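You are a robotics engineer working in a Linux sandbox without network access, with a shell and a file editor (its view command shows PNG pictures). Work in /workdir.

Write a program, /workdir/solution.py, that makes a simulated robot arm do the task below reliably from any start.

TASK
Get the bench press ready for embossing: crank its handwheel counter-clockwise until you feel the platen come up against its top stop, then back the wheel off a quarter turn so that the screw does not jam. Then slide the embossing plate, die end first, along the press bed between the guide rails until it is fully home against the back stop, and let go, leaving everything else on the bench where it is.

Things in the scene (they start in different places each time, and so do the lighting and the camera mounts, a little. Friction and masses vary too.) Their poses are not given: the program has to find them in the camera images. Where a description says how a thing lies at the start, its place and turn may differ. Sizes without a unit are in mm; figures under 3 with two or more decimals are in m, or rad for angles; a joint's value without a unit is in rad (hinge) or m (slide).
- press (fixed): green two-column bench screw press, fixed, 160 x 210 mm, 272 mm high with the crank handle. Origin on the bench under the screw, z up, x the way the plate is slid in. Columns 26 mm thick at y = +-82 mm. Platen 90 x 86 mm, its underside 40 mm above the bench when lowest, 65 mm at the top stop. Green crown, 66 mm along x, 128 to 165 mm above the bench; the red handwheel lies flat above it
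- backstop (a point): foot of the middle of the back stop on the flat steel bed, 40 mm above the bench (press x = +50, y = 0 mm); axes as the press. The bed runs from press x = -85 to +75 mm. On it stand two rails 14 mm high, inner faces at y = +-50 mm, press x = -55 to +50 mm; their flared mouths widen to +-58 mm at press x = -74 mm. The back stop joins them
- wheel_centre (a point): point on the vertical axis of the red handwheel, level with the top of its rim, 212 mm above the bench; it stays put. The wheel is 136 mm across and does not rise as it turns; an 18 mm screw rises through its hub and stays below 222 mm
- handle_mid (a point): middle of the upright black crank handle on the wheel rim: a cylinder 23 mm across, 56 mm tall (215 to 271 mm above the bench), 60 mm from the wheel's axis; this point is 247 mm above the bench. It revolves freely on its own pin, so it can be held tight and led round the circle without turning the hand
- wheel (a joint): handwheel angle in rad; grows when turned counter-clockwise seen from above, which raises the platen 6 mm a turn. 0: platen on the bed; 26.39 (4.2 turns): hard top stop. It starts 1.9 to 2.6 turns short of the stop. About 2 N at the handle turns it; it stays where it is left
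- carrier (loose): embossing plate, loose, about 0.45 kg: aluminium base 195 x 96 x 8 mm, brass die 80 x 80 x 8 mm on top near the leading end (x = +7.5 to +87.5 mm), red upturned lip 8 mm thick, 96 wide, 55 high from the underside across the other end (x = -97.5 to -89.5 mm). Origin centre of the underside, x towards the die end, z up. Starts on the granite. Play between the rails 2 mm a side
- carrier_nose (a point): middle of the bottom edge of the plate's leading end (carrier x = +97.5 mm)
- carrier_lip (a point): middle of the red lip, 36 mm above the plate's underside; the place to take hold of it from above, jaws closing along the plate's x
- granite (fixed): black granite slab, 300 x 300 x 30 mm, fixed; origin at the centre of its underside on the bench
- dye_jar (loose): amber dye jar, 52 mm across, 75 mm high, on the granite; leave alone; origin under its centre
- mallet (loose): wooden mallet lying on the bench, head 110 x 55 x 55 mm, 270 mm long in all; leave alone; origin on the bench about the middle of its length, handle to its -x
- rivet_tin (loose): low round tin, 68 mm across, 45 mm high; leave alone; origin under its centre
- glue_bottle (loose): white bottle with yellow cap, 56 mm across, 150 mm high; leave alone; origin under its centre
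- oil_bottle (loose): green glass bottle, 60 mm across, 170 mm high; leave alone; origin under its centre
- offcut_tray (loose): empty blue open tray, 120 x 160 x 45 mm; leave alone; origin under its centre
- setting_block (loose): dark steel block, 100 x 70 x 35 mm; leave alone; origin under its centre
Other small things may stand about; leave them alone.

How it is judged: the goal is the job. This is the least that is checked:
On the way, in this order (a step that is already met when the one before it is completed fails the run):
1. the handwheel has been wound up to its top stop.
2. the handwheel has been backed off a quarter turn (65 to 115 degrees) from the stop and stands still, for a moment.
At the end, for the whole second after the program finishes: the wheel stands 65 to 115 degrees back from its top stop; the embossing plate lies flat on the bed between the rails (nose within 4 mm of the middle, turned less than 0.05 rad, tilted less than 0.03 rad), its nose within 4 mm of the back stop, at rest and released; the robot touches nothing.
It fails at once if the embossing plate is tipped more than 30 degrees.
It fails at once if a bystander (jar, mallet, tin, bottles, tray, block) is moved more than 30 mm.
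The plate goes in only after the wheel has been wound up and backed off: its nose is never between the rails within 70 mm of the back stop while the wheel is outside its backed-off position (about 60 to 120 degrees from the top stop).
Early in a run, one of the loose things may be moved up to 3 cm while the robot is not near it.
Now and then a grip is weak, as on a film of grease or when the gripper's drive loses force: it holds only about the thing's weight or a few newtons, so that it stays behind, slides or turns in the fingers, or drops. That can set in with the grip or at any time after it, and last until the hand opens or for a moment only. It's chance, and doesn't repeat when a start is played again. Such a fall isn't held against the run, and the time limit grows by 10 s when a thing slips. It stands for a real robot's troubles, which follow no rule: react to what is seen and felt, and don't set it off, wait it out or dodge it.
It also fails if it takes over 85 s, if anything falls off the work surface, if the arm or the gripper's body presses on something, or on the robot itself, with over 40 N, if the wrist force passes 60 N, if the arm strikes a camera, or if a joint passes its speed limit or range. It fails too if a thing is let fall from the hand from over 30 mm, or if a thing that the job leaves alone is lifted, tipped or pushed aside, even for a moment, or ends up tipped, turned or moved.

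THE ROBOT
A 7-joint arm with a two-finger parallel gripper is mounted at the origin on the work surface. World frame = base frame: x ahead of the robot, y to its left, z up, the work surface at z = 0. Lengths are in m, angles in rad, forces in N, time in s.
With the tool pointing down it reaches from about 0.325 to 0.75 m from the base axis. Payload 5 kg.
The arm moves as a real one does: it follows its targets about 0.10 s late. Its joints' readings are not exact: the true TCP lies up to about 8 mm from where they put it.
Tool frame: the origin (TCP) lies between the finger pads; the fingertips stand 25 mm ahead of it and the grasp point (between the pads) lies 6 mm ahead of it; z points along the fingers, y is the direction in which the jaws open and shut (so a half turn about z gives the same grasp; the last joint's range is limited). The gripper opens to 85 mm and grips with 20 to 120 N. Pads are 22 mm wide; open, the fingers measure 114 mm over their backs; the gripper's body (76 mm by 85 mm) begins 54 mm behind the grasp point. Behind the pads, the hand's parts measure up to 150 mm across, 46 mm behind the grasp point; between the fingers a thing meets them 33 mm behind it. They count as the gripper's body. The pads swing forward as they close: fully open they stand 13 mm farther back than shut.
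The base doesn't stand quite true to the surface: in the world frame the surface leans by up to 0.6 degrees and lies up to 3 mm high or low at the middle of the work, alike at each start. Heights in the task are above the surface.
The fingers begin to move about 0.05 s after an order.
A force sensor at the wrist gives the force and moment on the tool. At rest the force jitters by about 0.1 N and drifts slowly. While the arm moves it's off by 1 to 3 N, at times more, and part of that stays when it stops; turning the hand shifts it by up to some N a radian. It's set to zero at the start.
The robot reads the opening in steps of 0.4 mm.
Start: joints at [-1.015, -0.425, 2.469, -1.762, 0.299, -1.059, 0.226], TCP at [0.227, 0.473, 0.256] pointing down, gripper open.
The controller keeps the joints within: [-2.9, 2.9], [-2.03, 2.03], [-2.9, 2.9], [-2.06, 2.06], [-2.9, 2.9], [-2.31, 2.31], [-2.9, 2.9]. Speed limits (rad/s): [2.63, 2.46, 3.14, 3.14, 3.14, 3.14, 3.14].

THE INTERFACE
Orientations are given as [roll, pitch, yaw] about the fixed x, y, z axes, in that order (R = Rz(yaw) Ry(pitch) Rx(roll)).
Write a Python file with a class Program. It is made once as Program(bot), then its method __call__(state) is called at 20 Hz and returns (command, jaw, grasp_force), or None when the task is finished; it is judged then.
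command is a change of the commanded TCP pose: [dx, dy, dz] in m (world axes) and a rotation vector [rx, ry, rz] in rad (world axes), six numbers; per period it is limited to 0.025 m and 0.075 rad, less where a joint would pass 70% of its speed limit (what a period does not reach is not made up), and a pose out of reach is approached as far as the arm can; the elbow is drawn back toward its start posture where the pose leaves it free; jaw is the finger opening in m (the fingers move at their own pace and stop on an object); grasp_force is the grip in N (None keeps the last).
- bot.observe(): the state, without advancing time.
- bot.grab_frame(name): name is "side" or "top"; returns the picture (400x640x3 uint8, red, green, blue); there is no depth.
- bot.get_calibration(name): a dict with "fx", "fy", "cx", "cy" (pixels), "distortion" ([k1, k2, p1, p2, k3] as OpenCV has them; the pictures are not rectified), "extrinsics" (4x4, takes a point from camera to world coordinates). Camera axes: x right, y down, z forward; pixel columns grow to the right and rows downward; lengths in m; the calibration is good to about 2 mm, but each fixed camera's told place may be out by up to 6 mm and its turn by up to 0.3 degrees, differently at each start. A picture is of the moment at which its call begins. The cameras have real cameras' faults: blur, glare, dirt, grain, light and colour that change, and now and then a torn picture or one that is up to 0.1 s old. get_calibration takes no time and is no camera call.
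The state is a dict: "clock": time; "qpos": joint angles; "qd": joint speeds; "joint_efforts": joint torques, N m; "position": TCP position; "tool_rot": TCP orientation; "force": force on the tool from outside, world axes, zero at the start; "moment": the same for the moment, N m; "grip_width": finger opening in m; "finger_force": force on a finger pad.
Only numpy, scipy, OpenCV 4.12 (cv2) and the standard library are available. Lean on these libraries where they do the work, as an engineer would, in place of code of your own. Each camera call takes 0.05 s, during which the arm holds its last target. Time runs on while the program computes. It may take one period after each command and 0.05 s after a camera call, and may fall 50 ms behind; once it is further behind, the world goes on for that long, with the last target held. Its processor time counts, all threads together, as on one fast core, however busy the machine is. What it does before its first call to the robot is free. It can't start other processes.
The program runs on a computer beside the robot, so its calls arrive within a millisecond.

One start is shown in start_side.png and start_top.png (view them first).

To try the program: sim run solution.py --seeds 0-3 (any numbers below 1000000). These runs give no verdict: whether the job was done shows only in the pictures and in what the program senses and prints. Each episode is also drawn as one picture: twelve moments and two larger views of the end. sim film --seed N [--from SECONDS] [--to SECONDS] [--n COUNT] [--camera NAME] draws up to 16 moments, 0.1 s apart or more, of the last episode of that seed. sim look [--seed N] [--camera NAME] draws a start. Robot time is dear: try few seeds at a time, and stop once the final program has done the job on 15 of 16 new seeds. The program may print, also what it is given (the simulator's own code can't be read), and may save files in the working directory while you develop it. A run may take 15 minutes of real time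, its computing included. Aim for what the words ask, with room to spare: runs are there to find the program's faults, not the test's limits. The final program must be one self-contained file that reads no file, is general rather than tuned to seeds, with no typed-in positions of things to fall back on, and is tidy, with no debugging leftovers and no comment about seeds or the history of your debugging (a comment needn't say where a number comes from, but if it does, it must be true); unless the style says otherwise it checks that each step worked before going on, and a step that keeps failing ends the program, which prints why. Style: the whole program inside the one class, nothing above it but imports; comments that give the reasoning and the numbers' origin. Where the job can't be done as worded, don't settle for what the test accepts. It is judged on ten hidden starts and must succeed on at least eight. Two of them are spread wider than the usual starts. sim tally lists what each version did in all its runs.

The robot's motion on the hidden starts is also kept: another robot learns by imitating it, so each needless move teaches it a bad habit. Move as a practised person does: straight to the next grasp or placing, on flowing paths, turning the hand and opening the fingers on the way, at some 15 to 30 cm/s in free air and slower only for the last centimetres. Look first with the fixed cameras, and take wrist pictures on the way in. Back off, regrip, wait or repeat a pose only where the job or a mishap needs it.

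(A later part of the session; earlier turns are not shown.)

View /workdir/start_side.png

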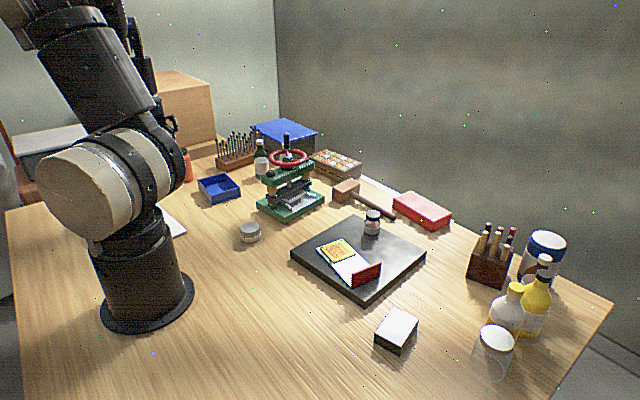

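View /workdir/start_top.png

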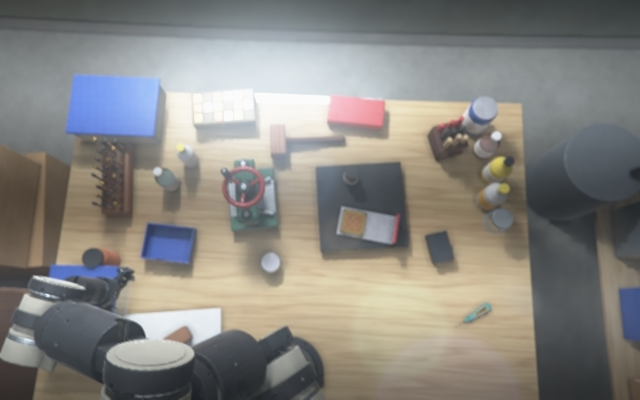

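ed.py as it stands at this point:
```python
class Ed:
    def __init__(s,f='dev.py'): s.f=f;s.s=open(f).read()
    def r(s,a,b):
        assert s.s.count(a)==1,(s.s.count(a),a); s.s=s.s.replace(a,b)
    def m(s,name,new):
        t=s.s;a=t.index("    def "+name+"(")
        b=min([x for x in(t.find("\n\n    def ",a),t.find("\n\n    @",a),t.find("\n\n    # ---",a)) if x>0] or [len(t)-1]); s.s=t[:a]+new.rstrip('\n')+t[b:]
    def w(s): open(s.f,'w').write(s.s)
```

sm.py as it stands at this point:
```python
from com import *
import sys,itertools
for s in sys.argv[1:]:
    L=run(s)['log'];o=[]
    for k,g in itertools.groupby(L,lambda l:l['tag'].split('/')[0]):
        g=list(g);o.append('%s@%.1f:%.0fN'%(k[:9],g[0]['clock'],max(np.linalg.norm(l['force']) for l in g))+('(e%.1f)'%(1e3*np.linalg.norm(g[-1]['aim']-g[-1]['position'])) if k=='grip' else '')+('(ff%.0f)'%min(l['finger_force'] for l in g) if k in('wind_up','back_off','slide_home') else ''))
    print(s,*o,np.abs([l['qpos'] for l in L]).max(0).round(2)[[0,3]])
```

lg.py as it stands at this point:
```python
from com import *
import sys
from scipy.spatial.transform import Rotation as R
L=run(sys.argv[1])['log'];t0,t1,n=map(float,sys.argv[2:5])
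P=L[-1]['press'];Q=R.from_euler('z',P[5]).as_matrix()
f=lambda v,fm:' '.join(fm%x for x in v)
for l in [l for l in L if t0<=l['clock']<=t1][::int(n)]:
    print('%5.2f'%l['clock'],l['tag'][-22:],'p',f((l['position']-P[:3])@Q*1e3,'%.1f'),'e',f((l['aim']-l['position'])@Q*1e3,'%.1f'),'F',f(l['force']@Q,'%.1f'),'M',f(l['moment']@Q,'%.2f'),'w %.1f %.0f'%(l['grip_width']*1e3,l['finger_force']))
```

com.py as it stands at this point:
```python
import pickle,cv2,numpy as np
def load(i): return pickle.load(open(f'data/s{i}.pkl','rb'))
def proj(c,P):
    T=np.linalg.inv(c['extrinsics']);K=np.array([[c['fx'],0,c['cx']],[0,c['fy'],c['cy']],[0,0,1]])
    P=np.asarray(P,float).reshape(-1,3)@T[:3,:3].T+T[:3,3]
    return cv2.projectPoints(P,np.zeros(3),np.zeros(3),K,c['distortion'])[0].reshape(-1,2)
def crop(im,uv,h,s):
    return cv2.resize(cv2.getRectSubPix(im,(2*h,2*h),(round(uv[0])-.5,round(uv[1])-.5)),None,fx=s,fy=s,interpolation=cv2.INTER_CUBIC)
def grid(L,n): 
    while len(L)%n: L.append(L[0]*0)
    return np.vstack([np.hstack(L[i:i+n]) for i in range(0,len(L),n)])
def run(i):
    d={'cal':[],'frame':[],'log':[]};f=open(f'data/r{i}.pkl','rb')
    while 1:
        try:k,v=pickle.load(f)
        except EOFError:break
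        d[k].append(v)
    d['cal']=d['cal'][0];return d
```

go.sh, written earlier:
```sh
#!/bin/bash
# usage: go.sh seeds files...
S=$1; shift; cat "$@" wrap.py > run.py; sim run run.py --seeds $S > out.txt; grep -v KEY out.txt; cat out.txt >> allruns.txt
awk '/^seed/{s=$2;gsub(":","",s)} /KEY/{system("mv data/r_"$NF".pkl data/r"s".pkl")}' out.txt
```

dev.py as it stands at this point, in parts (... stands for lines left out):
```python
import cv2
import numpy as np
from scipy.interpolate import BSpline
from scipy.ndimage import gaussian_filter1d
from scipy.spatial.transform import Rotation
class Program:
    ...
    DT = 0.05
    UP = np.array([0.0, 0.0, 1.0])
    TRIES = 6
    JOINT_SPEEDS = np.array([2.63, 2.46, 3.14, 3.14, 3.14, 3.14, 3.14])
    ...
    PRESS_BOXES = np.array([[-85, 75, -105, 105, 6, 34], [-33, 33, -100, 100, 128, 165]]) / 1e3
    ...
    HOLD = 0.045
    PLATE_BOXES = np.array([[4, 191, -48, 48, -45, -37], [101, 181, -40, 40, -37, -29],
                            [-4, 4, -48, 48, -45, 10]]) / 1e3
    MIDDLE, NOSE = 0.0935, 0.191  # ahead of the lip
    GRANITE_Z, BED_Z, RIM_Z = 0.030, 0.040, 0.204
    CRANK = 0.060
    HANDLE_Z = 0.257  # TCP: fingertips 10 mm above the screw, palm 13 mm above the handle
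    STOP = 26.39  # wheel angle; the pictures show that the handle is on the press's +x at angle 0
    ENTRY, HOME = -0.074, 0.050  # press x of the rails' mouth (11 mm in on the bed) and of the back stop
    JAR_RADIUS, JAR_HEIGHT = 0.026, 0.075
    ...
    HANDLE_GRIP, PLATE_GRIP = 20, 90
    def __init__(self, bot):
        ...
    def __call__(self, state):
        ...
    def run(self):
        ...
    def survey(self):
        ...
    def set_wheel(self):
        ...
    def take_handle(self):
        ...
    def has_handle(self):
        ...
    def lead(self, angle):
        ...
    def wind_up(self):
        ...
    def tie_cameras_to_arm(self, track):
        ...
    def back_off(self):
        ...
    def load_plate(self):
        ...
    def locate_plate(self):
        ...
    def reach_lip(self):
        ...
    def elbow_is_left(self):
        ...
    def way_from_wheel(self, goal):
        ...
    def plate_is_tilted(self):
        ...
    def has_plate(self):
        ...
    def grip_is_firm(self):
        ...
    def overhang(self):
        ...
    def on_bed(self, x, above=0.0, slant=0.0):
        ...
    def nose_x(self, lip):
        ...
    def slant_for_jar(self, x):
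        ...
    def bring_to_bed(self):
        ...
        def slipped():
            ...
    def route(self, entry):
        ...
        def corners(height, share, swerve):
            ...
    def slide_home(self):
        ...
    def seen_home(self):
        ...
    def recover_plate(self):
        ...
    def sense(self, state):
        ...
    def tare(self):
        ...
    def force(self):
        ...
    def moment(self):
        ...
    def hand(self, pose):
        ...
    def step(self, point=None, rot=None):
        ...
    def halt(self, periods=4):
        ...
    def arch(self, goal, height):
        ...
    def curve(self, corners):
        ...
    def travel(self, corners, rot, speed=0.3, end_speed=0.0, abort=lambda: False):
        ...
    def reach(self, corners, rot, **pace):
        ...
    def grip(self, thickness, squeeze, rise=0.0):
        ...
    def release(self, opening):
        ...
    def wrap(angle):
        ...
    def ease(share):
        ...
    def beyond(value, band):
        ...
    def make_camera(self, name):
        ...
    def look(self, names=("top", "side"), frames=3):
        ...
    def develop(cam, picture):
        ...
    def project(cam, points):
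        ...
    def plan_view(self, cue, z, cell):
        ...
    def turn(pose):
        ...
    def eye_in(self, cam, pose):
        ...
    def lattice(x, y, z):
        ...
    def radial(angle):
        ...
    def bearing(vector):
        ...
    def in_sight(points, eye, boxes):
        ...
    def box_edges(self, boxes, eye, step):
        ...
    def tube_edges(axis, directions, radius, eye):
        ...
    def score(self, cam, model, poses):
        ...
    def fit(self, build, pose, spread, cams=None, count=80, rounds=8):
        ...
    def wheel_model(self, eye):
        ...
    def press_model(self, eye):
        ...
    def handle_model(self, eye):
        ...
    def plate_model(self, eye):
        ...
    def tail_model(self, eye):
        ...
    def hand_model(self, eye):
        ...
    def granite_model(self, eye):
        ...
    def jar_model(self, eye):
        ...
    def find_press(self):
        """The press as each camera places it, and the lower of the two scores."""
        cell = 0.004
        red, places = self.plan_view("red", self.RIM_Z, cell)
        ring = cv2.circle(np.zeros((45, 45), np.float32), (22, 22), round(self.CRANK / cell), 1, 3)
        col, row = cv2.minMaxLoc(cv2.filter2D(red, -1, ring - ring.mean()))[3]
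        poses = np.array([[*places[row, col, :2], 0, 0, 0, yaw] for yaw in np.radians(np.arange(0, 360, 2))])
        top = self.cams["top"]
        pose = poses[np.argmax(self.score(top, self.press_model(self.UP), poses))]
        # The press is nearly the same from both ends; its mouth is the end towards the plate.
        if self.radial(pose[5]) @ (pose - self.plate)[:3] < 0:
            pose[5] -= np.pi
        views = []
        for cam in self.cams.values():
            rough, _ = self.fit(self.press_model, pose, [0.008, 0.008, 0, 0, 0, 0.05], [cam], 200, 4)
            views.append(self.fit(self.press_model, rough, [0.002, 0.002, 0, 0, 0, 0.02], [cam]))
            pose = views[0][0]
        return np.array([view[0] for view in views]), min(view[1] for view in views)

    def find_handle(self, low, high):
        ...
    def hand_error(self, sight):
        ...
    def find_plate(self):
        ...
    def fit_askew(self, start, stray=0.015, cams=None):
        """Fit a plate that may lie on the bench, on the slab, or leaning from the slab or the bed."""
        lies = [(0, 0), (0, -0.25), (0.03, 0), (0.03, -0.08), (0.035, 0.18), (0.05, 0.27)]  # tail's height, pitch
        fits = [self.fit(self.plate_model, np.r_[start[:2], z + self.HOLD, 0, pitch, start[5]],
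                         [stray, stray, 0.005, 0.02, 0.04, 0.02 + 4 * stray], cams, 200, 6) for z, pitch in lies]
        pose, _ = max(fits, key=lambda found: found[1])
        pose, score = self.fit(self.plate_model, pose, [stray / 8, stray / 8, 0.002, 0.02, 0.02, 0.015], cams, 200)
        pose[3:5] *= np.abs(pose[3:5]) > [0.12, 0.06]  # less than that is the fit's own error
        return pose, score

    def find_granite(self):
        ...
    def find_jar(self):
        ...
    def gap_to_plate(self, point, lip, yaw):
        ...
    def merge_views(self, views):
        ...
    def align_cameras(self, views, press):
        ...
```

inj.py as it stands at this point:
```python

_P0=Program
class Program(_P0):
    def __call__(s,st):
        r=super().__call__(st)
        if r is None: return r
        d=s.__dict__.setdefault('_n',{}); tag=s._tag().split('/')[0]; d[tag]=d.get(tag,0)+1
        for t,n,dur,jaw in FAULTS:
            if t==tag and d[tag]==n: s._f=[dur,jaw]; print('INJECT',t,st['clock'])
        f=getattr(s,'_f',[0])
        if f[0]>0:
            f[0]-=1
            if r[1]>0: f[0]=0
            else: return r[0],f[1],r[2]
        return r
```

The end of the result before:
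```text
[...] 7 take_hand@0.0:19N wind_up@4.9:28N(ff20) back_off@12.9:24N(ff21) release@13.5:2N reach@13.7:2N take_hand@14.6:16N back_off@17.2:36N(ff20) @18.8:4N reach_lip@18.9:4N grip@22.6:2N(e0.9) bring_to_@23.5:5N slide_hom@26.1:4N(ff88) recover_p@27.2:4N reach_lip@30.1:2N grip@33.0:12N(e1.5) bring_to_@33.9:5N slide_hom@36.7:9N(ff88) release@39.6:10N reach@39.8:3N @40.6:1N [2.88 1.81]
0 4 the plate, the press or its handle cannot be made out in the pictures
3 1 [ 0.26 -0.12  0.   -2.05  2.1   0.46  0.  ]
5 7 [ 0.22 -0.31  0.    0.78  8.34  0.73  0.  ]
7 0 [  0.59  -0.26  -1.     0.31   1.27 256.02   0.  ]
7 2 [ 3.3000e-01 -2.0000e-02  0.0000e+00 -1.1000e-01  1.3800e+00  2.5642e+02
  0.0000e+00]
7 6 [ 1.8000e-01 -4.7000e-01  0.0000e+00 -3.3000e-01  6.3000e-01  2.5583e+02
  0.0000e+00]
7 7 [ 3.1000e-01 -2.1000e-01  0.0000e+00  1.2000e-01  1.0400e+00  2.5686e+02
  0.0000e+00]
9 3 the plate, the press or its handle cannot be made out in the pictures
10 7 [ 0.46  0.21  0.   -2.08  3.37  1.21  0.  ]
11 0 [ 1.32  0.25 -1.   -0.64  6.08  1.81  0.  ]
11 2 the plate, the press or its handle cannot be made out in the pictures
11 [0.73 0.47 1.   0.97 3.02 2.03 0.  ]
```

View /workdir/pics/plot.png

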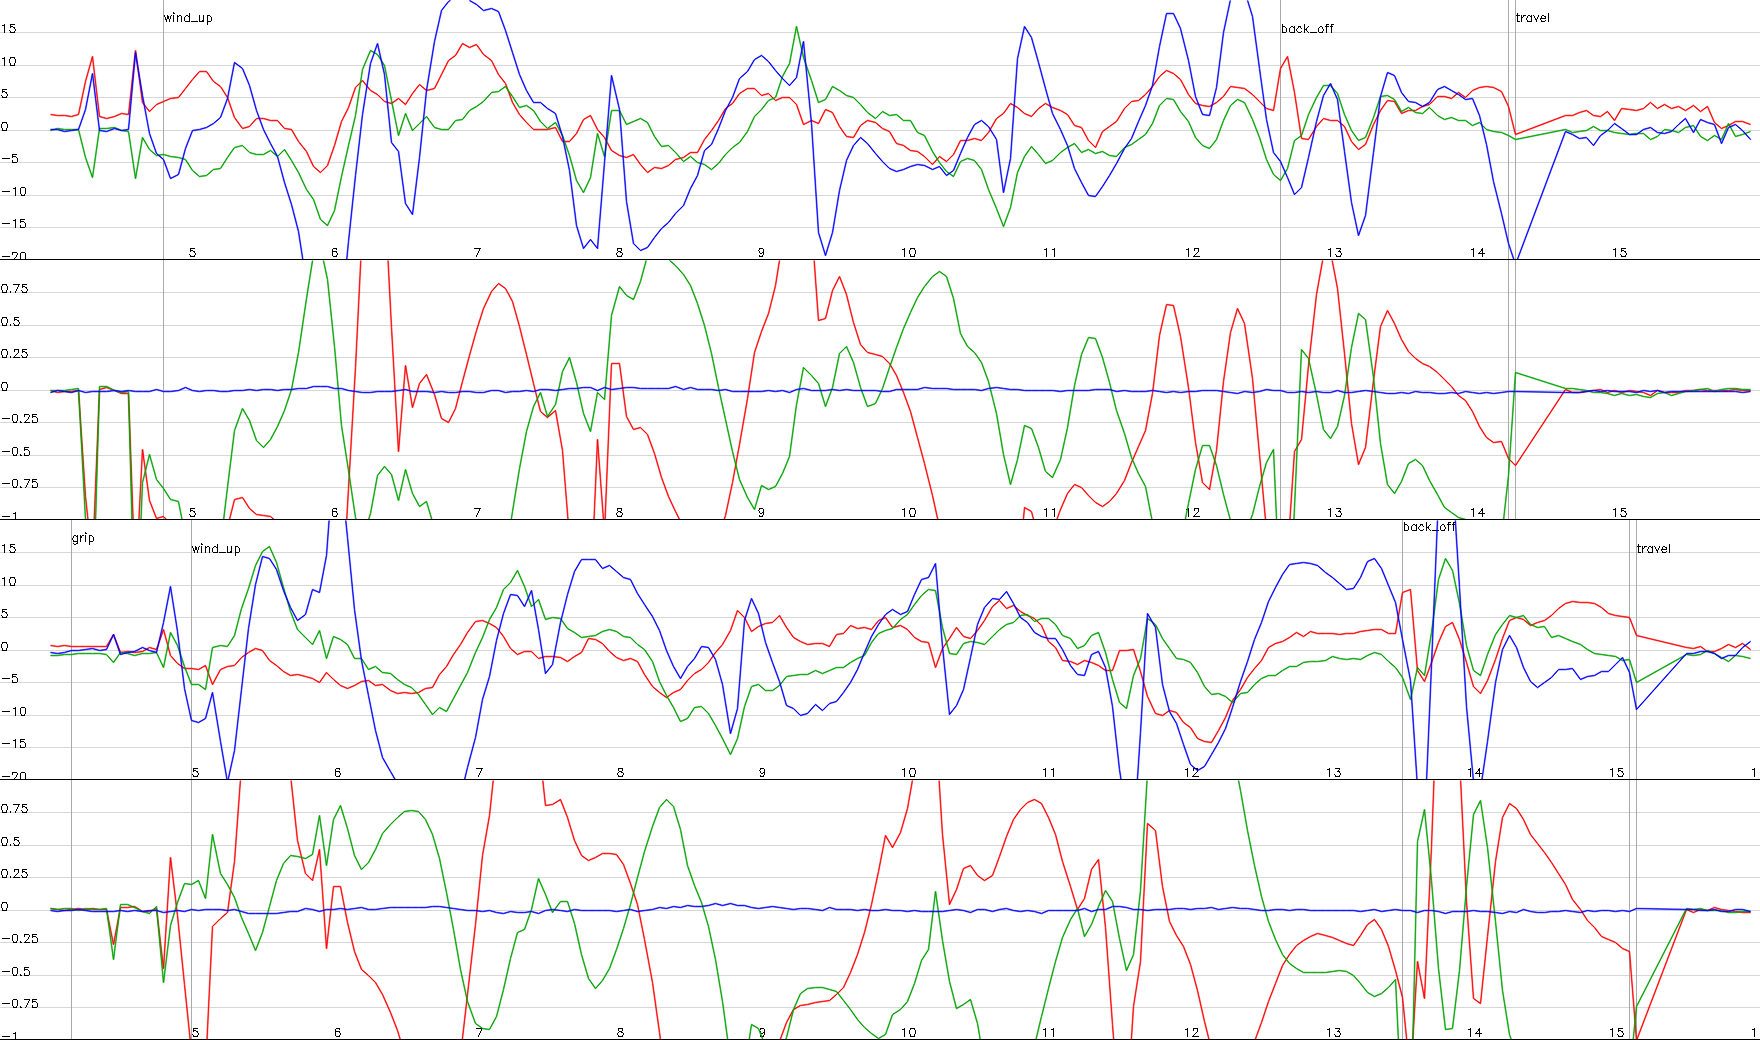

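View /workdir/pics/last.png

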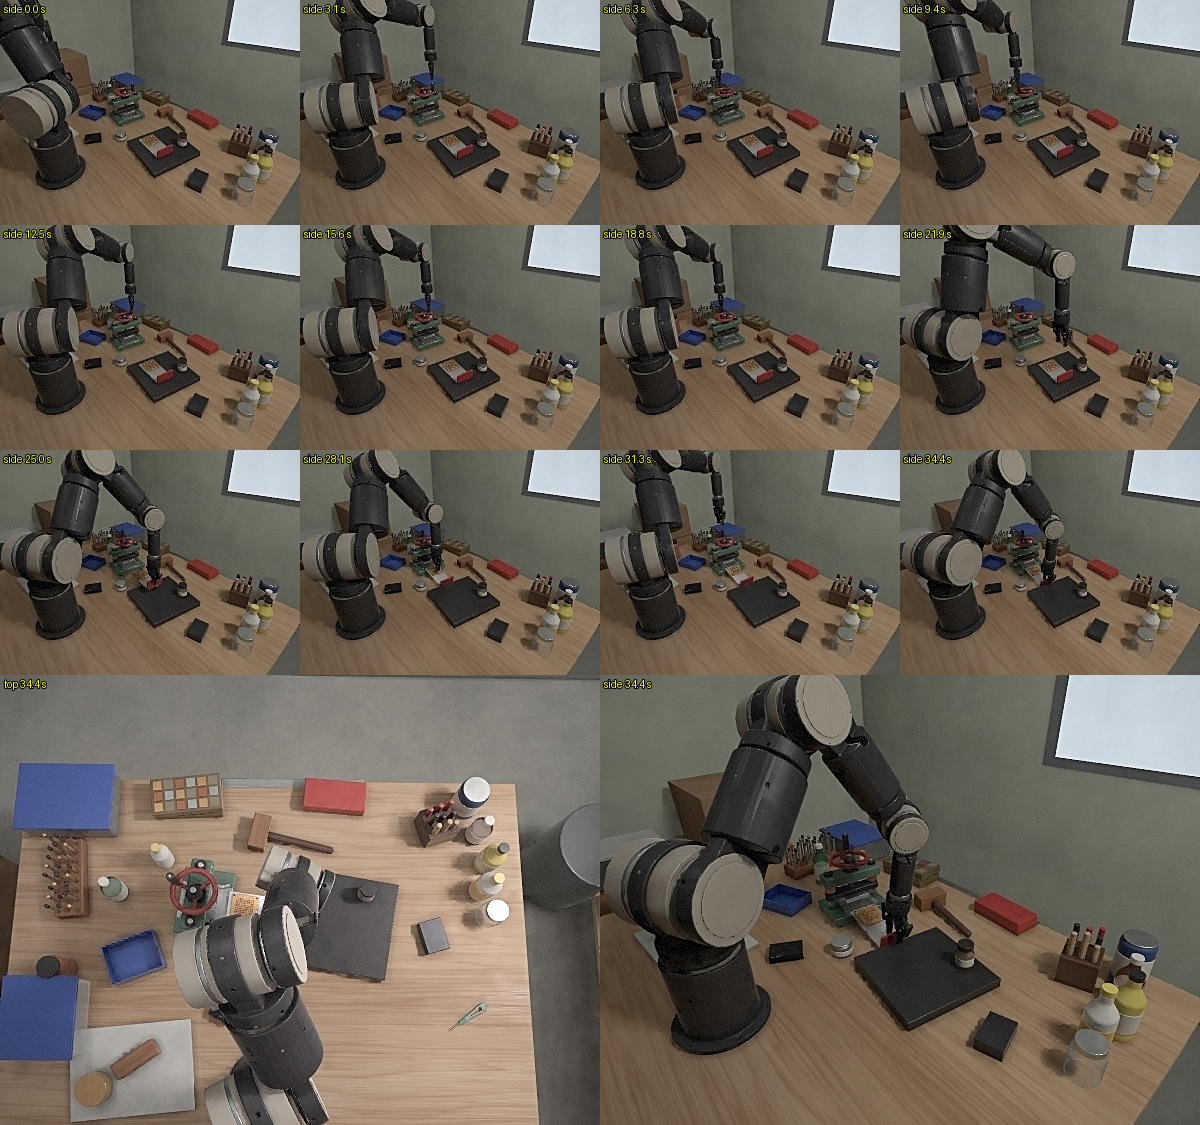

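```bash
cd /workdir; export OMP_NUM_THREADS=1; python3 - <<'E'
from ed import Ed
e=Ed()
e.r("(0.9e-5 * upward","(0.8e-5 * upward");e.r("+ 1e-5 * upward * self.UP","+ 0.6e-5 * upward * self.UP")
e.r("so about a third of that is used","so about a quarter of that is used")
e.m('reach_lip','''    def reach_lip(self):
        rot, lip_up = self.hand(self.plate), self.turn(self.plate).apply(self.UP)
        # If the tail lies on the bench close to the slab, the lip is taken higher up,
        # so that the outer fingertip (25 mm below the TCP) stays above the slab.
        beside_slab = self.over_slab(self.plate[:3] - 0.035 * self.radial(self.plate[5]))
        self.held_higher = np.clip(self.GRANITE_Z + 0.033 - self.plate[2], 0, 0.018) if beside_slab else 0
        goal = self.plate[:3] + self.held_higher * lip_up
        speed = 0.08 if self.plate[2] > 0.06 else 0.025
        if np.linalg.norm(goal - self.aim) > 0.1:
            descent = [goal + height * lip_up for height in (0.16, 0.07, 0.025)]
            yield from self.reach(self.way_from_wheel(goal) + descent, rot, end_speed=speed)
        if np.linalg.norm(goal - self.aim) > 0.006 or (rot * self.aim_rot.inv()).magnitude() > 0.03:
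            yield from self.reach([goal], rot, speed=speed)

    def over_slab(self, point):
        return np.abs(self.turn(self.granite).inv().apply(point - self.granite[:3])[:2]).max() < 0.15
''')
e.r('''            over_slab = np.abs(self.turn(self.granite).inv().apply(self.pos - self.granite[:3])[:2]).max() < 0.15
            floor = self.GRANITE_Z if over_slab else 0
            yield from self.travel([np.r_[self.aim[:2], min(self.aim[2], floor + self.HOLD + 0.002)]],
                                   self.aim_rot, speed=0.05)
''','''            down = (self.GRANITE_Z if self.over_slab(self.pos) else 0) + self.HOLD + self.held_higher
            yield from self.travel([np.r_[self.aim[:2], min(self.aim[2], down)]], self.aim_rot, speed=0.05)
''')
e.r("self.release(0.045)","self.release(0.032)")
e.r("opening - 0.01:","opening - 0.008:")
e.r("self.on_bed(0)[2]\n","self.on_bed(0, self.held_higher)[2]\n")
e.r("self.on_bed(self.ENTRY, 0.011, ","self.on_bed(self.ENTRY, self.held_higher + 0.011, ")
e.r("corners(self.on_bed(0, 0.028)[2], share","corners(self.on_bed(0, self.held_higher + 0.028)[2], share")
e.r("0.025 + self.HOLD, 0.5, 0)","0.025 + self.HOLD + self.held_higher, 0.5, 0)")
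e.r("        *across_top, last, end = corners(self.GRANITE_Z + self.JAR_HEIGHT + 0.025 + self.HOLD + self.held_higher, 0.5, 0)\n","        above_jar = self.GRANITE_Z + self.JAR_HEIGHT + 0.025\n        *across_top, last, end = corners(above_jar + self.HOLD + self.held_higher, 0.5, 0)\n")
e.m('jar_model','''    def jar_model(self, eye):
        """A white label under a black lid, their sizes read off the pictures."""
        body = self.lattice(0, 0, np.linspace(0.006, 0.04, 6))
        front = self.radial(self.bearing(eye) + np.linspace(-1, 1, 7))
        along = np.cross(self.UP, front)
        foot, lid = self.JAR_RADIUS * front, self.JAR_HEIGHT * self.UP
        return [("edge", 0.8, *self.tube_edges(body, self.UP, self.JAR_RADIUS, eye)),
                ("edge", 0.8, foot + 0.005 * self.UP, along), ("edge", 0.4, foot + 0.038 * self.UP, along),
                ("edge", 0.3, lid - 0.022 * front, along), ("light", 1, foot + 0.022 * self.UP, None),
                ("light", -0.5, lid + 0.012 * front, None), ("light", -0.5, 1.45 * foot, None)]
''')
e.r("np.arange(-0.145, 0.146, 0.005)","np.arange(-0.14, 0.141, 0.004)")
e.r("self.plate[5]) > 0.02]","self.plate[5]) > self.JAR_RADIUS]")
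e.w()
e=Ed('st.py')
e.r("print(i,k,e);bad+=1;continue","p.look();p.plate,a=p.find_plate();v,b=p.find_press();print(i,k,'FAIL',a,b,(p.plate-r.plate).round(3),(v-r.press).round(3));cv2.imwrite(f'pics/f{bad}.png',np.hstack([c['rgb'] for c in p.cams.values()])[...,::-1].astype(np.uint8));bad+=1;continue")
e.r("bad=0;","np.set_printoptions(suppress=True,linewidth=200);bad=0;");e.r("range(8)","range(14)");e.w()
E
python3 st.py
```

```text
0 4 FAIL 1.4329724 0.3436345 [0.002 0.    0.005 0.    0.    0.   ] [[-0.225 -0.59   0.     0.     0.    -4.49 ]
 [-0.232 -0.556  0.     0.     0.    -4.54 ]]
0 6 FAIL 1.098619 0.3050888 [ 0.    -0.002  0.005  0.     0.    -0.009] [[ 0.264 -0.353  0.     0.     0.    -1.413]
 [ 0.273 -0.352  0.     0.     0.    -1.336]]
2 3 [ 0.11  0.04  0.   -2.65  9.74  0.31  0.  ]
3 11 [0.22 0.03 0.   1.1  6.63 1.25 0.  ]
5 5 [ 0.34 -0.24 -3.   -2.48  3.83  0.1   0.  ]
7 3 [ 0.33 -0.33 -1.   -0.92  5.24  3.35  0.  ]
7 5 [ 0.21 -0.02  0.    4.23  5.03  0.61  0.  ]
9 0 FAIL 1.1266947 0.3409631 [ 0.005 -0.004  0.004  0.     0.    -0.01 ] [[ 0.288 -0.447 -0.     0.     0.    -1.767]
 [ 0.293 -0.455 -0.     0.     0.    -1.782]]
9 9 FAIL 0.90803814 0.38337916 [ 0.006 -0.003  0.004  0.     0.    -0.008] [[ 0.266 -0.456 -0.     0.     0.    -1.479]
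 [ 0.292 -0.462 -0.     0.     0.    -1.68 ]]
9 11 [ 0.46  0.07 -1.    3.06  5.08  0.09  0.  ]
10 [0.62 0.4  1.   0.98 2.94 1.5  0.  ]
```

```bash
cd /workdir; export OMP_NUM_THREADS=1; python3 - <<'E'
from ed import Ed
e=Ed()
a=e.s.index("        col, row = cv2.minMaxLoc(cv2.filter2D");b=e.s.index("        # The press is nearly the same")
e.s=e.s[:a]+'''        match = cv2.filter2D(red, -1, ring - ring.mean())
        # Under glare other red things can outshine the wheel, so several rings are tried, at every turn.
        poses = []
        for _ in range(8):
            col, row = cv2.minMaxLoc(match)[3]
            cv2.circle(match, (col, row), 25, 0, -1)
            poses += [[*places[row, col, :2], 0, 0, 0, yaw] for yaw in np.radians(np.arange(0, 360, 2))]
        poses = np.array(poses)
        pose = poses[np.argmax(self.score(self.cams["top"], self.press_model(self.UP), poses))]
'''+e.s[b:]
e.r('''        pose, score = self.fit(self.plate_model, pose, [stray / 8, stray / 8, 0.002, 0.02, 0.02, 0.015], cams, 200)
        pose[3:5] *= np.abs(pose[3:5]) > [0.12, 0.06]  # less than that is the fit's own error
        return pose, score
''','''        spread = np.array([stray / 6, stray / 6, 0.003, 0.02, 0.02, 0.025])
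        pose, _ = self.fit(self.plate_model, pose, spread, cams, 200)
        free = np.abs(pose) >= [0, 0, 0, 0.12, 0.06, 0]  # a smaller tilt is the fit's own error
        return self.fit(self.plate_model, pose * free, spread * free, cams, 200)
''')
e.w()
E
python3 st.py
sed -i "s/            if r\[1\]>0: f\[0\]=0/            if r[1]>0: f[0]=0/" inj.py
echo "FAULTS=[('bring_to_bed',36,8,.03)]" > f.py; ./go.sh 12 dev.py inj.py f.py
echo "FAULTS=[('bring_to_bed',27,8,.02)]" > f.py; ./go.sh 13 dev.py inj.py f.py; cp $(grep -o '/workdir/pics/film.*' out.txt|tail -1) pics/last.png
echo "FAULTS=[('bring_to_bed',24,80,.0072)]" > f.py; ./go.sh 14 dev.py inj.py f.py;  python3 sm.py 12 13 14
```

View /workdir/pics/last.png

```text
0 9 [0.09 0.01 0.   0.64 5.11 0.55 0.  ]
0 13 [ 0.23 -0.23  0.   -2.39  4.64  0.44  0.  ]
1 1 FAIL 0.80022 0.8195318 [-0.007  0.007  0.01   0.     0.    -0.011] [[-0.004  0.005  0.001  0.     0.    -0.012]
 [-0.002 -0.013  0.001  0.     0.     0.006]]
2 5 [ 0.16 -0.03  0.   -2.45  3.5   0.4   0.  ]
2 7 [ 0.2  -0.09  0.   -2.34 11.55  0.08  0.  ]
2 13 [ 0.36 -0.16  0.   -1.1   5.02  0.23  0.  ]
6 5 [ 0.48  0.98  0.   -2.09  4.04  1.26  0.  ]
7 5 [ 0.58 -0.37 -1.    2.18  2.62  0.56  0.  ]
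8 7 [0.24 0.02 0.   2.34 3.66 1.24 0.  ]
8 8 FAIL 0.7107972 0.826727 [-0.003  0.001  0.003  0.     0.    -0.024] [[ 0.001  0.     0.     0.     0.     0.   ]
 [-0.004 -0.005  0.     0.     0.     0.004]]
10 7 [ 0.15 -0.16  0.   -2.64  3.65  0.21  0.  ]
11 0 FAIL 0.21055524 0.7085327 [-0.177 -0.036 -0.002  0.     0.    -0.032] [[-0.004  0.001 -0.001  0.     0.     0.007]
 [ 0.01   0.011 -0.001  0.     0.     0.007]]
11 13 FAIL 0.67956215 0.73091054 [-0.005  0.002 -0.002  0.     0.    -0.009] [[-0.004  0.    -0.001  0.     0.    -0.007]
 [ 0.011  0.011 -0.001  0.     0.    -0.002]]
13 [0.65 0.5  1.   0.68 2.53 1.22 0.  ]
seed 12: ran (38.11 s, 0.26 s of it while the program computed)
  peaks (forces smoothed over 0.04 s; joint_speed as a share of its limit): {'wrist_N': 29.55, 'joint_speed': 0.33}
  printed:
    survey 1.418 1.103 1.531
    hand [-2.452  1.728  0.   ] 1.19
    axis0 [  2.424  -1.768 257.215]
    stop -2.686 13.62
    felt [ 1.407 -2.365]
    plate [ 0.443 -0.29   0.075  0.     0.     1.433] [-1.287 -1.122  0.16 ] 1.303
    route 0.0 0.055
    INJECT bring_to_bed 21.575
    The plate slipped or stuck: taking hold again.
    plate [ 0.52  -0.064  0.044  0.    -0.213  1.493] [  6.854 -10.318 -44.393] 1.228
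    route 0.0 0.181
    touch 0.656 0.0
    home [-139.125    0.125  103.892] -1.875 -0.0
    seen [-0.49 -2.31  0.  ] 1.11
    Done: the wheel is backed off and the plate is home.
    CHECK wheel back 91.841 1.434
seed 12 drawn, picture: /workdir/pics/film_34_12.png
1 run
seed 13: ran (35.21 s, 0.56 s of it while the program computed)
  peaks (forces smoothed over 0.04 s; joint_speed as a share of its limit): {'wrist_N': 36.45, 'joint_speed': 0.31}
  printed:
    survey 1.365 1.032 1.369
    hand [ 4.318 -2.521 -0.   ] 1.212
    axis0 [ -4.275   2.594 257.409]
    stop 0.203 10.211
    felt [-6.949  0.244]
    plate [ 0.574 -0.27   0.069  0.     0.     1.802] [-8.268  1.941 -5.567] 1.284
    route 0.0 0.051
    INJECT bring_to_bed 19.875
    The plate slipped or stuck: taking hold again.
    plate [ 0.556 -0.063  0.072 -0.     0.122  1.531] [  4.     11.041 -41.23 ] 1.151
    route 0.0 0.146
    touch 0.559 0.0
    home [-139.546   -1.966   85.903] -1.454 0.025
    seen [-8.114  1.338  0.   ] 1.093
    Done: the wheel is backed off and the plate is home.
    CHECK wheel back 92.451 1.871
seed 13 drawn, picture: /workdir/pics/film_35_13.png
1 run
seed 14: ran (35.53 s, 0.17 s of it while the program computed)
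  peaks (forces smoothed over 0.04 s; joint_speed as a share of its limit): {'wrist_N': 28.85, 'joint_speed': 0.31}
  printed:
    survey 1.393 1.048 1.259
    hand [-3.4    2.107  0.   ] 0.985
    axis0 [  3.384  -2.132 257.213]
    stop -1.605 13.322
    felt [ 3.582 -2.17 ]
    plate [ 0.426 -0.278  0.069  0.     0.     1.529] [ 4.381 -3.797 -5.574] 1.373
    INJECT bring_to_bed 19.475
    The plate slipped or stuck: taking hold again.
    askew [ 0.514 -0.209  0.075  0.     0.     1.73 ] [ 0.516 -0.208  0.065 -0.     0.     1.704] 0.921
    touch -8.651 0.18
    home [-236.153  -20.141   74.969] 96.317 6.329
    home [-148.334   -1.128   76.734] 7.334 0.038
    seen [-2.872  0.037  0.   ] 0.766
    Done: the wheel is backed off and the plate is home.
    CHECK wheel back 89.964 1.727
seed 14 drawn, picture: /workdir/pics/film_36_14.png
1 run
12 take_hand@0.0:7N wind_up@4.6:30N(ff20) back_off@13.4:29N(ff21) @15.0:10N reach_lip@15.1:12N grip@19.0:2N(e0.8) bring_to_@19.8:6N recover_p@22.0:3N reach_lip@25.2:3N grip@29.2:4N(e1.2) bring_to_@30.0:7N slide_hom@32.6:7N(ff88) release@35.7:11N reach@35.9:2N @36.7:1N [2.88 1.92]
13 take_hand@0.0:6N wind_up@4.7:36N(ff20) back_off@12.1:17N(ff21) @13.7:20N reach_lip@13.8:22N grip@17.7:8N(e1.5) bring_to_@18.6:6N recover_p@20.0:3N reach_lip@23.1:3N grip@26.4:5N(e1.2) bring_to_@27.3:5N slide_hom@29.8:9N(ff89) release@32.8:8N reach@33.0:2N @33.8:1N [2.89 1.8 ]
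14 take_hand@0.0:7N wind_up@4.7:29N(ff20) back_off@12.0:29N(ff21) @13.6:5N reach_lip@13.7:8N grip@17.5:2N(e1.1) bring_to_@18.3:6N recover_p@19.6:5N reach_lip@22.2:1N grip@22.6:36N(e1.5) bring_to_@23.7:6N slide_hom@27.7:28N(ff89) release@33.1:22N reach@33.3:2N @34.1:1N [2.88 1.94]
```

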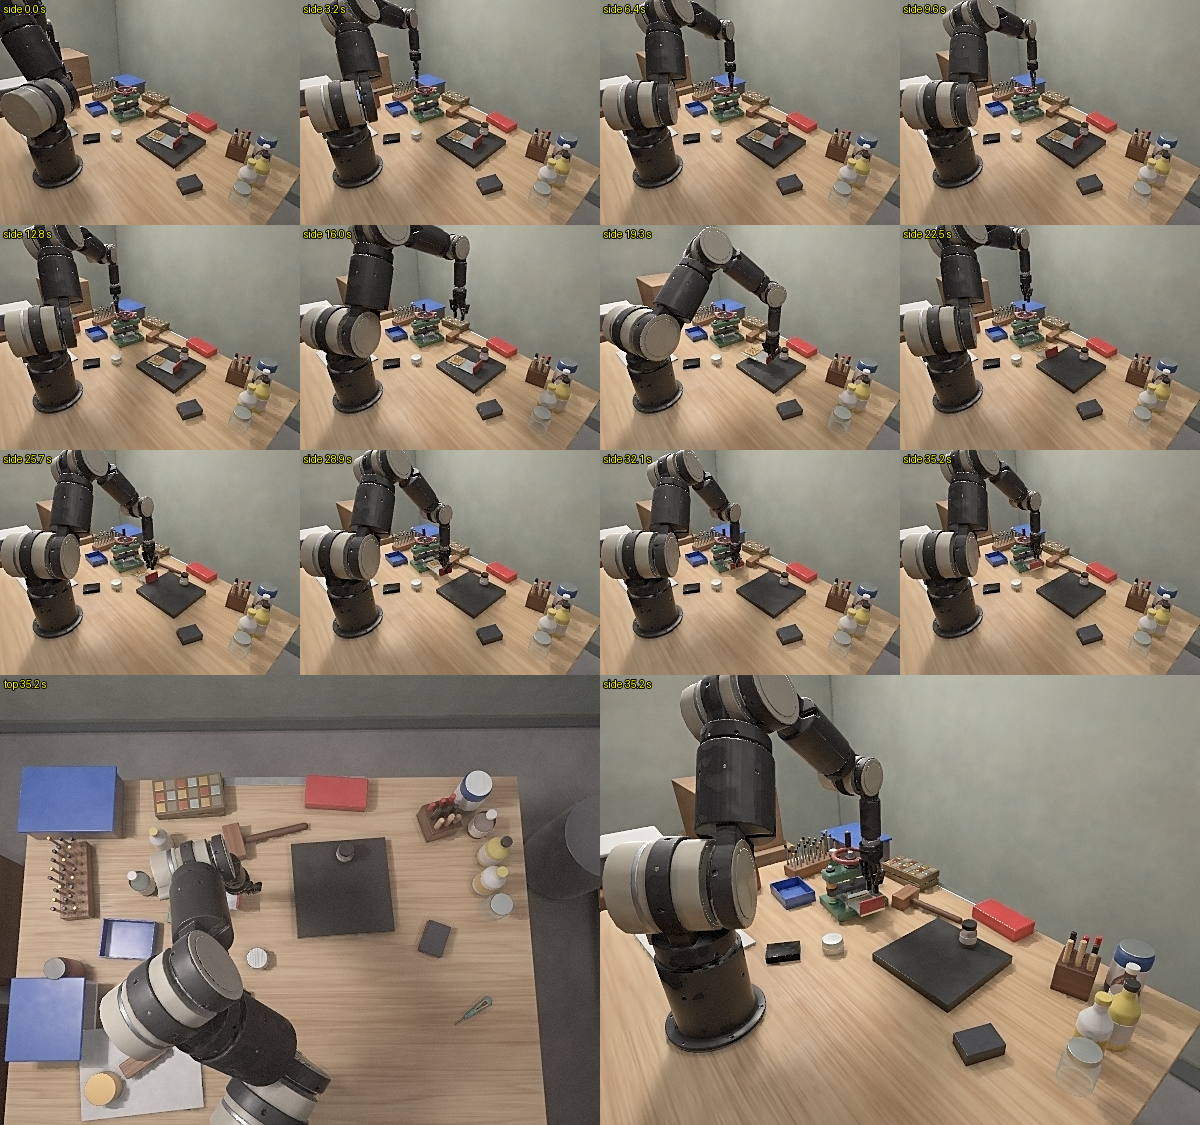

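```bash
cd /workdir; python3 lg.py 14 27.4 33.4 3; sim tally | tail -4; python3 - <<'E'
from com import *
d=run(14);F=d['frame'];print([(round(t,1),n) for t,n,f in F])
L=[crop(f,proj(d['cal'][n],[.52,-.02,.05])[0],100,3) for t,n,f in [F[i] for i in (0,7,4,10,13,-1)]]
cv2.imwrite('pics/a.png',grid(L,3)[...,::-1])
E
```

View /workdir/pics/a.png

```text
27.43 bring_to_bed p -261.7 -34.3 80.2 e -0.2 0.1 -2.6 F 0.4 -0.2 -3.9 M -0.08 0.34 -0.01 w 7.1 88
27.57 bring_to_bed p -261.7 -34.3 77.7 e -0.2 0.1 -2.5 F -0.7 -0.5 0.6 M 0.13 -0.33 0.01 w 7.1 88
27.73 slide_home p -261.9 -34.5 75.7 e -0.0 0.3 0.6 F -2.7 -0.1 7.9 M 0.19 -1.21 0.07 w 7.1 89
27.88 slide_home p -261.9 -34.5 75.7 e 1.5 0.3 0.3 F 0.9 0.8 6.6 M 0.34 -1.67 0.07 w 7.1 89
28.02 slide_home p -261.4 -33.9 75.9 e 2.5 -0.3 -0.2 F -2.7 -0.6 6.8 M 0.05 -1.08 -0.03 w 7.1 89
28.18 slide_home p -259.8 -33.8 75.6 e 2.4 -0.3 -0.1 F -2.5 -0.1 8.0 M 0.11 -1.24 0.04 w 7.1 89
28.32 slide_home p -258.2 -33.9 75.3 e 2.0 1.6 0.0 F -2.7 0.1 9.7 M 0.14 -1.36 0.06 w 7.1 89
28.48 slide_home p -256.8 -32.2 74.6 e 2.0 -0.1 0.7 F -3.1 -0.2 11.0 M 0.02 -1.73 -0.03 w 7.1 90
28.62 slide_home p -255.3 -32.2 75.4 e 2.0 1.4 -0.3 F -3.0 0.2 8.5 M 0.23 -1.21 0.12 w 7.1 90
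28.77 slide_home p -254.0 -30.9 74.7 e 2.2 -0.1 0.4 F -3.0 -1.3 11.5 M -0.11 -1.68 -0.17 w 7.1 90
28.93 slide_home p -252.1 -31.0 75.3 e 1.9 -0.2 -0.3 F -3.1 -0.1 9.2 M 0.18 -1.26 0.05 w 7.1 90
29.07 slide_home p -250.8 -31.0 75.0 e 2.1 -0.2 -0.1 F -3.5 0.2 11.2 M 0.19 -1.48 0.07 w 7.1 90
29.23 slide_home p -249.4 -30.8 74.7 e 1.9 1.6 0.2 F -4.1 -0.2 12.5 M 0.15 -1.60 0.08 w 7.1 90
29.38 slide_home p -248.4 -28.9 74.6 e 2.3 -0.4 0.3 F -3.8 -0.2 11.9 M 0.07 -1.57 0.00 w 7.1 91
29.52 slide_home p -246.6 -29.2 75.2 e 2.1 0.1 -0.4 F -3.5 0.2 10.6 M 0.27 -1.35 0.11 w 7.1 90
29.68 slide_home p -245.3 -28.9 74.8 e 1.9 1.7 0.1 F -3.5 -0.6 13.0 M 0.14 -1.56 0.07 w 7.1 91
29.82 slide_home p -244.2 -26.9 74.6 e 2.4 -0.3 0.3 F -3.9 -0.5 12.9 M 0.06 -1.57 -0.02 w 7.1 91
29.98 slide_home p -242.5 -27.2 75.2 e 1.8 2.0 -0.4 F -3.6 0.2 11.5 M 0.27 -1.35 0.11 w 7.1 90
30.12 slide_home p -241.4 -25.3 74.4 e 2.2 0.1 0.5 F -3.2 -0.5 13.9 M -0.00 -1.85 -0.07 w 7.1 92
30.27 slide_home p -239.8 -25.2 75.2 e 1.9 1.9 -0.4 F -3.7 0.1 11.8 M 0.24 -1.34 0.12 w 7.1 90
30.43 slide_home p -238.7 -23.1 74.8 e 2.3 -0.1 0.1 F -4.3 -0.3 13.7 M 0.06 -1.53 -0.03 w 7.1 91
30.57 slide_home p -237.1 -22.6 74.9 e 2.0 1.3 -0.0 F -4.3 -0.8 13.9 M 0.17 -1.54 0.06 w 7.1 91
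30.73 slide_home p -236.3 -20.7 74.9 e 2.4 1.2 -0.0 F -7.0 -2.1 14.3 M -0.11 -1.10 -0.05 w 7.1 91
30.88 slide_home p -235.3 -19.8 75.4 e -0.6 1.7 -0.6 F 1.0 -0.1 10.9 M 0.26 -2.07 -0.18 w 7.1 91
31.02 slide_home p -235.6 -18.8 74.8 e 1.2 0.2 -0.0 F -0.7 -1.3 13.4 M -0.02 -2.09 -0.14 w 7.1 91
31.18 slide_home p -235.1 -18.5 75.0 e 2.2 -0.2 -0.2 F -4.4 -0.2 13.7 M 0.17 -1.39 -0.02 w 7.1 91
31.32 slide_home p -233.8 -18.0 74.6 e 2.1 3.1 0.2 F -4.1 -0.7 14.8 M 0.09 -1.71 0.01 w 7.1 92
31.48 slide_home p -232.7 -15.1 74.6 e 2.2 3.9 0.2 F -4.4 -0.7 15.5 M -0.02 -1.62 -0.08 w 7.1 92
31.62 slide_home p -231.4 -11.0 74.6 e 2.1 5.3 0.2 F -2.8 -0.9 14.9 M -0.07 -1.86 -0.10 w 7.1 92
31.77 slide_home p -230.1 -5.5 74.9 e 2.9 5.1 -0.1 F -3.9 -1.9 13.4 M -0.03 -1.55 -0.14 w 7.1 91
31.93 slide_home p -227.9 -0.7 75.2 e 9.0 0.1 -0.4 F -4.1 -0.8 13.2 M 0.13 -1.34 -0.10 w 7.1 91
32.08 slide_home p -220.0 -0.5 75.2 e 13.1 -0.2 -0.4 F -4.5 0.4 14.6 M 0.34 -1.37 0.07 w 7.1 91
32.23 slide_home p -208.0 -0.5 74.9 e 13.1 -0.2 -0.1 F -6.2 -0.5 19.2 M 0.27 -1.49 0.06 w 7.1 94
32.38 slide_home p -195.5 -0.8 75.2 e 12.6 0.1 -0.3 F -5.3 0.2 22.5 M 0.35 -1.31 0.08 w 7.1 93
32.52 slide_home p -183.7 -1.0 75.5 e 12.8 0.3 -0.3 F -6.3 0.9 24.5 M 0.40 -1.16 0.09 w 7.1 94
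32.67 slide_home p -171.9 -1.0 75.8 e 13.0 0.4 -0.3 F -6.6 0.8 27.2 M 0.45 -0.97 0.08 w 7.1 93
32.83 slide_home p -160.1 -1.1 76.3 e 10.0 0.5 -0.3 F -7.2 0.6 26.1 M 0.59 -0.69 0.10 w 7.1 93
32.98 slide_home p -150.4 -1.1 76.7 e 5.0 0.5 -0.4 F -6.0 -0.2 23.8 M 0.56 -0.39 0.06 w 7.1 93
33.12 release p -146.4 -1.1 76.9 e -2.0 0.5 -0.6 F 0.0 0.8 16.6 M 0.67 -1.06 0.02 w 7.1 91
33.27 reach/travel p -147.8 -0.6 76.5 e -0.5 -0.0 0.7 F -0.8 -0.3 0.8 M -0.04 0.13 0.00 w 27.7 0
version 13, run.py: 1 runs, on seeds 12; peak wrist force 30 N, highest fall 11 mm, largest shift of a thing to be left alone 0 mm
version 14, run.py: 1 runs, on seeds 13; peak wrist force 36 N, highest fall 27 mm, largest shift of a thing to be left alone 0 mm
version 15, run.py: 1 runs, on seeds 14; peak wrist force 29 N, highest fall 0 mm, largest shift of a thing to be left alone 0 mm
The program as it stands hasn't run.
[(0.0, 'top'), (0.1, 'top'), (0.1, 'top'), (0.1, 'side'), (0.2, 'side'), (0.2, 'side'), (3.4, 'side'), (13.7, 'top'), (13.7, 'top'), (13.8, 'top'), (13.8, 'side'), (13.9, 'side'), (13.9, 'side'), (22.2, 'side'), (22.2, 'side'), (22.3, 'side'), (34.1, 'side'), (34.1, 'side'), (34.2, 'side')]
```

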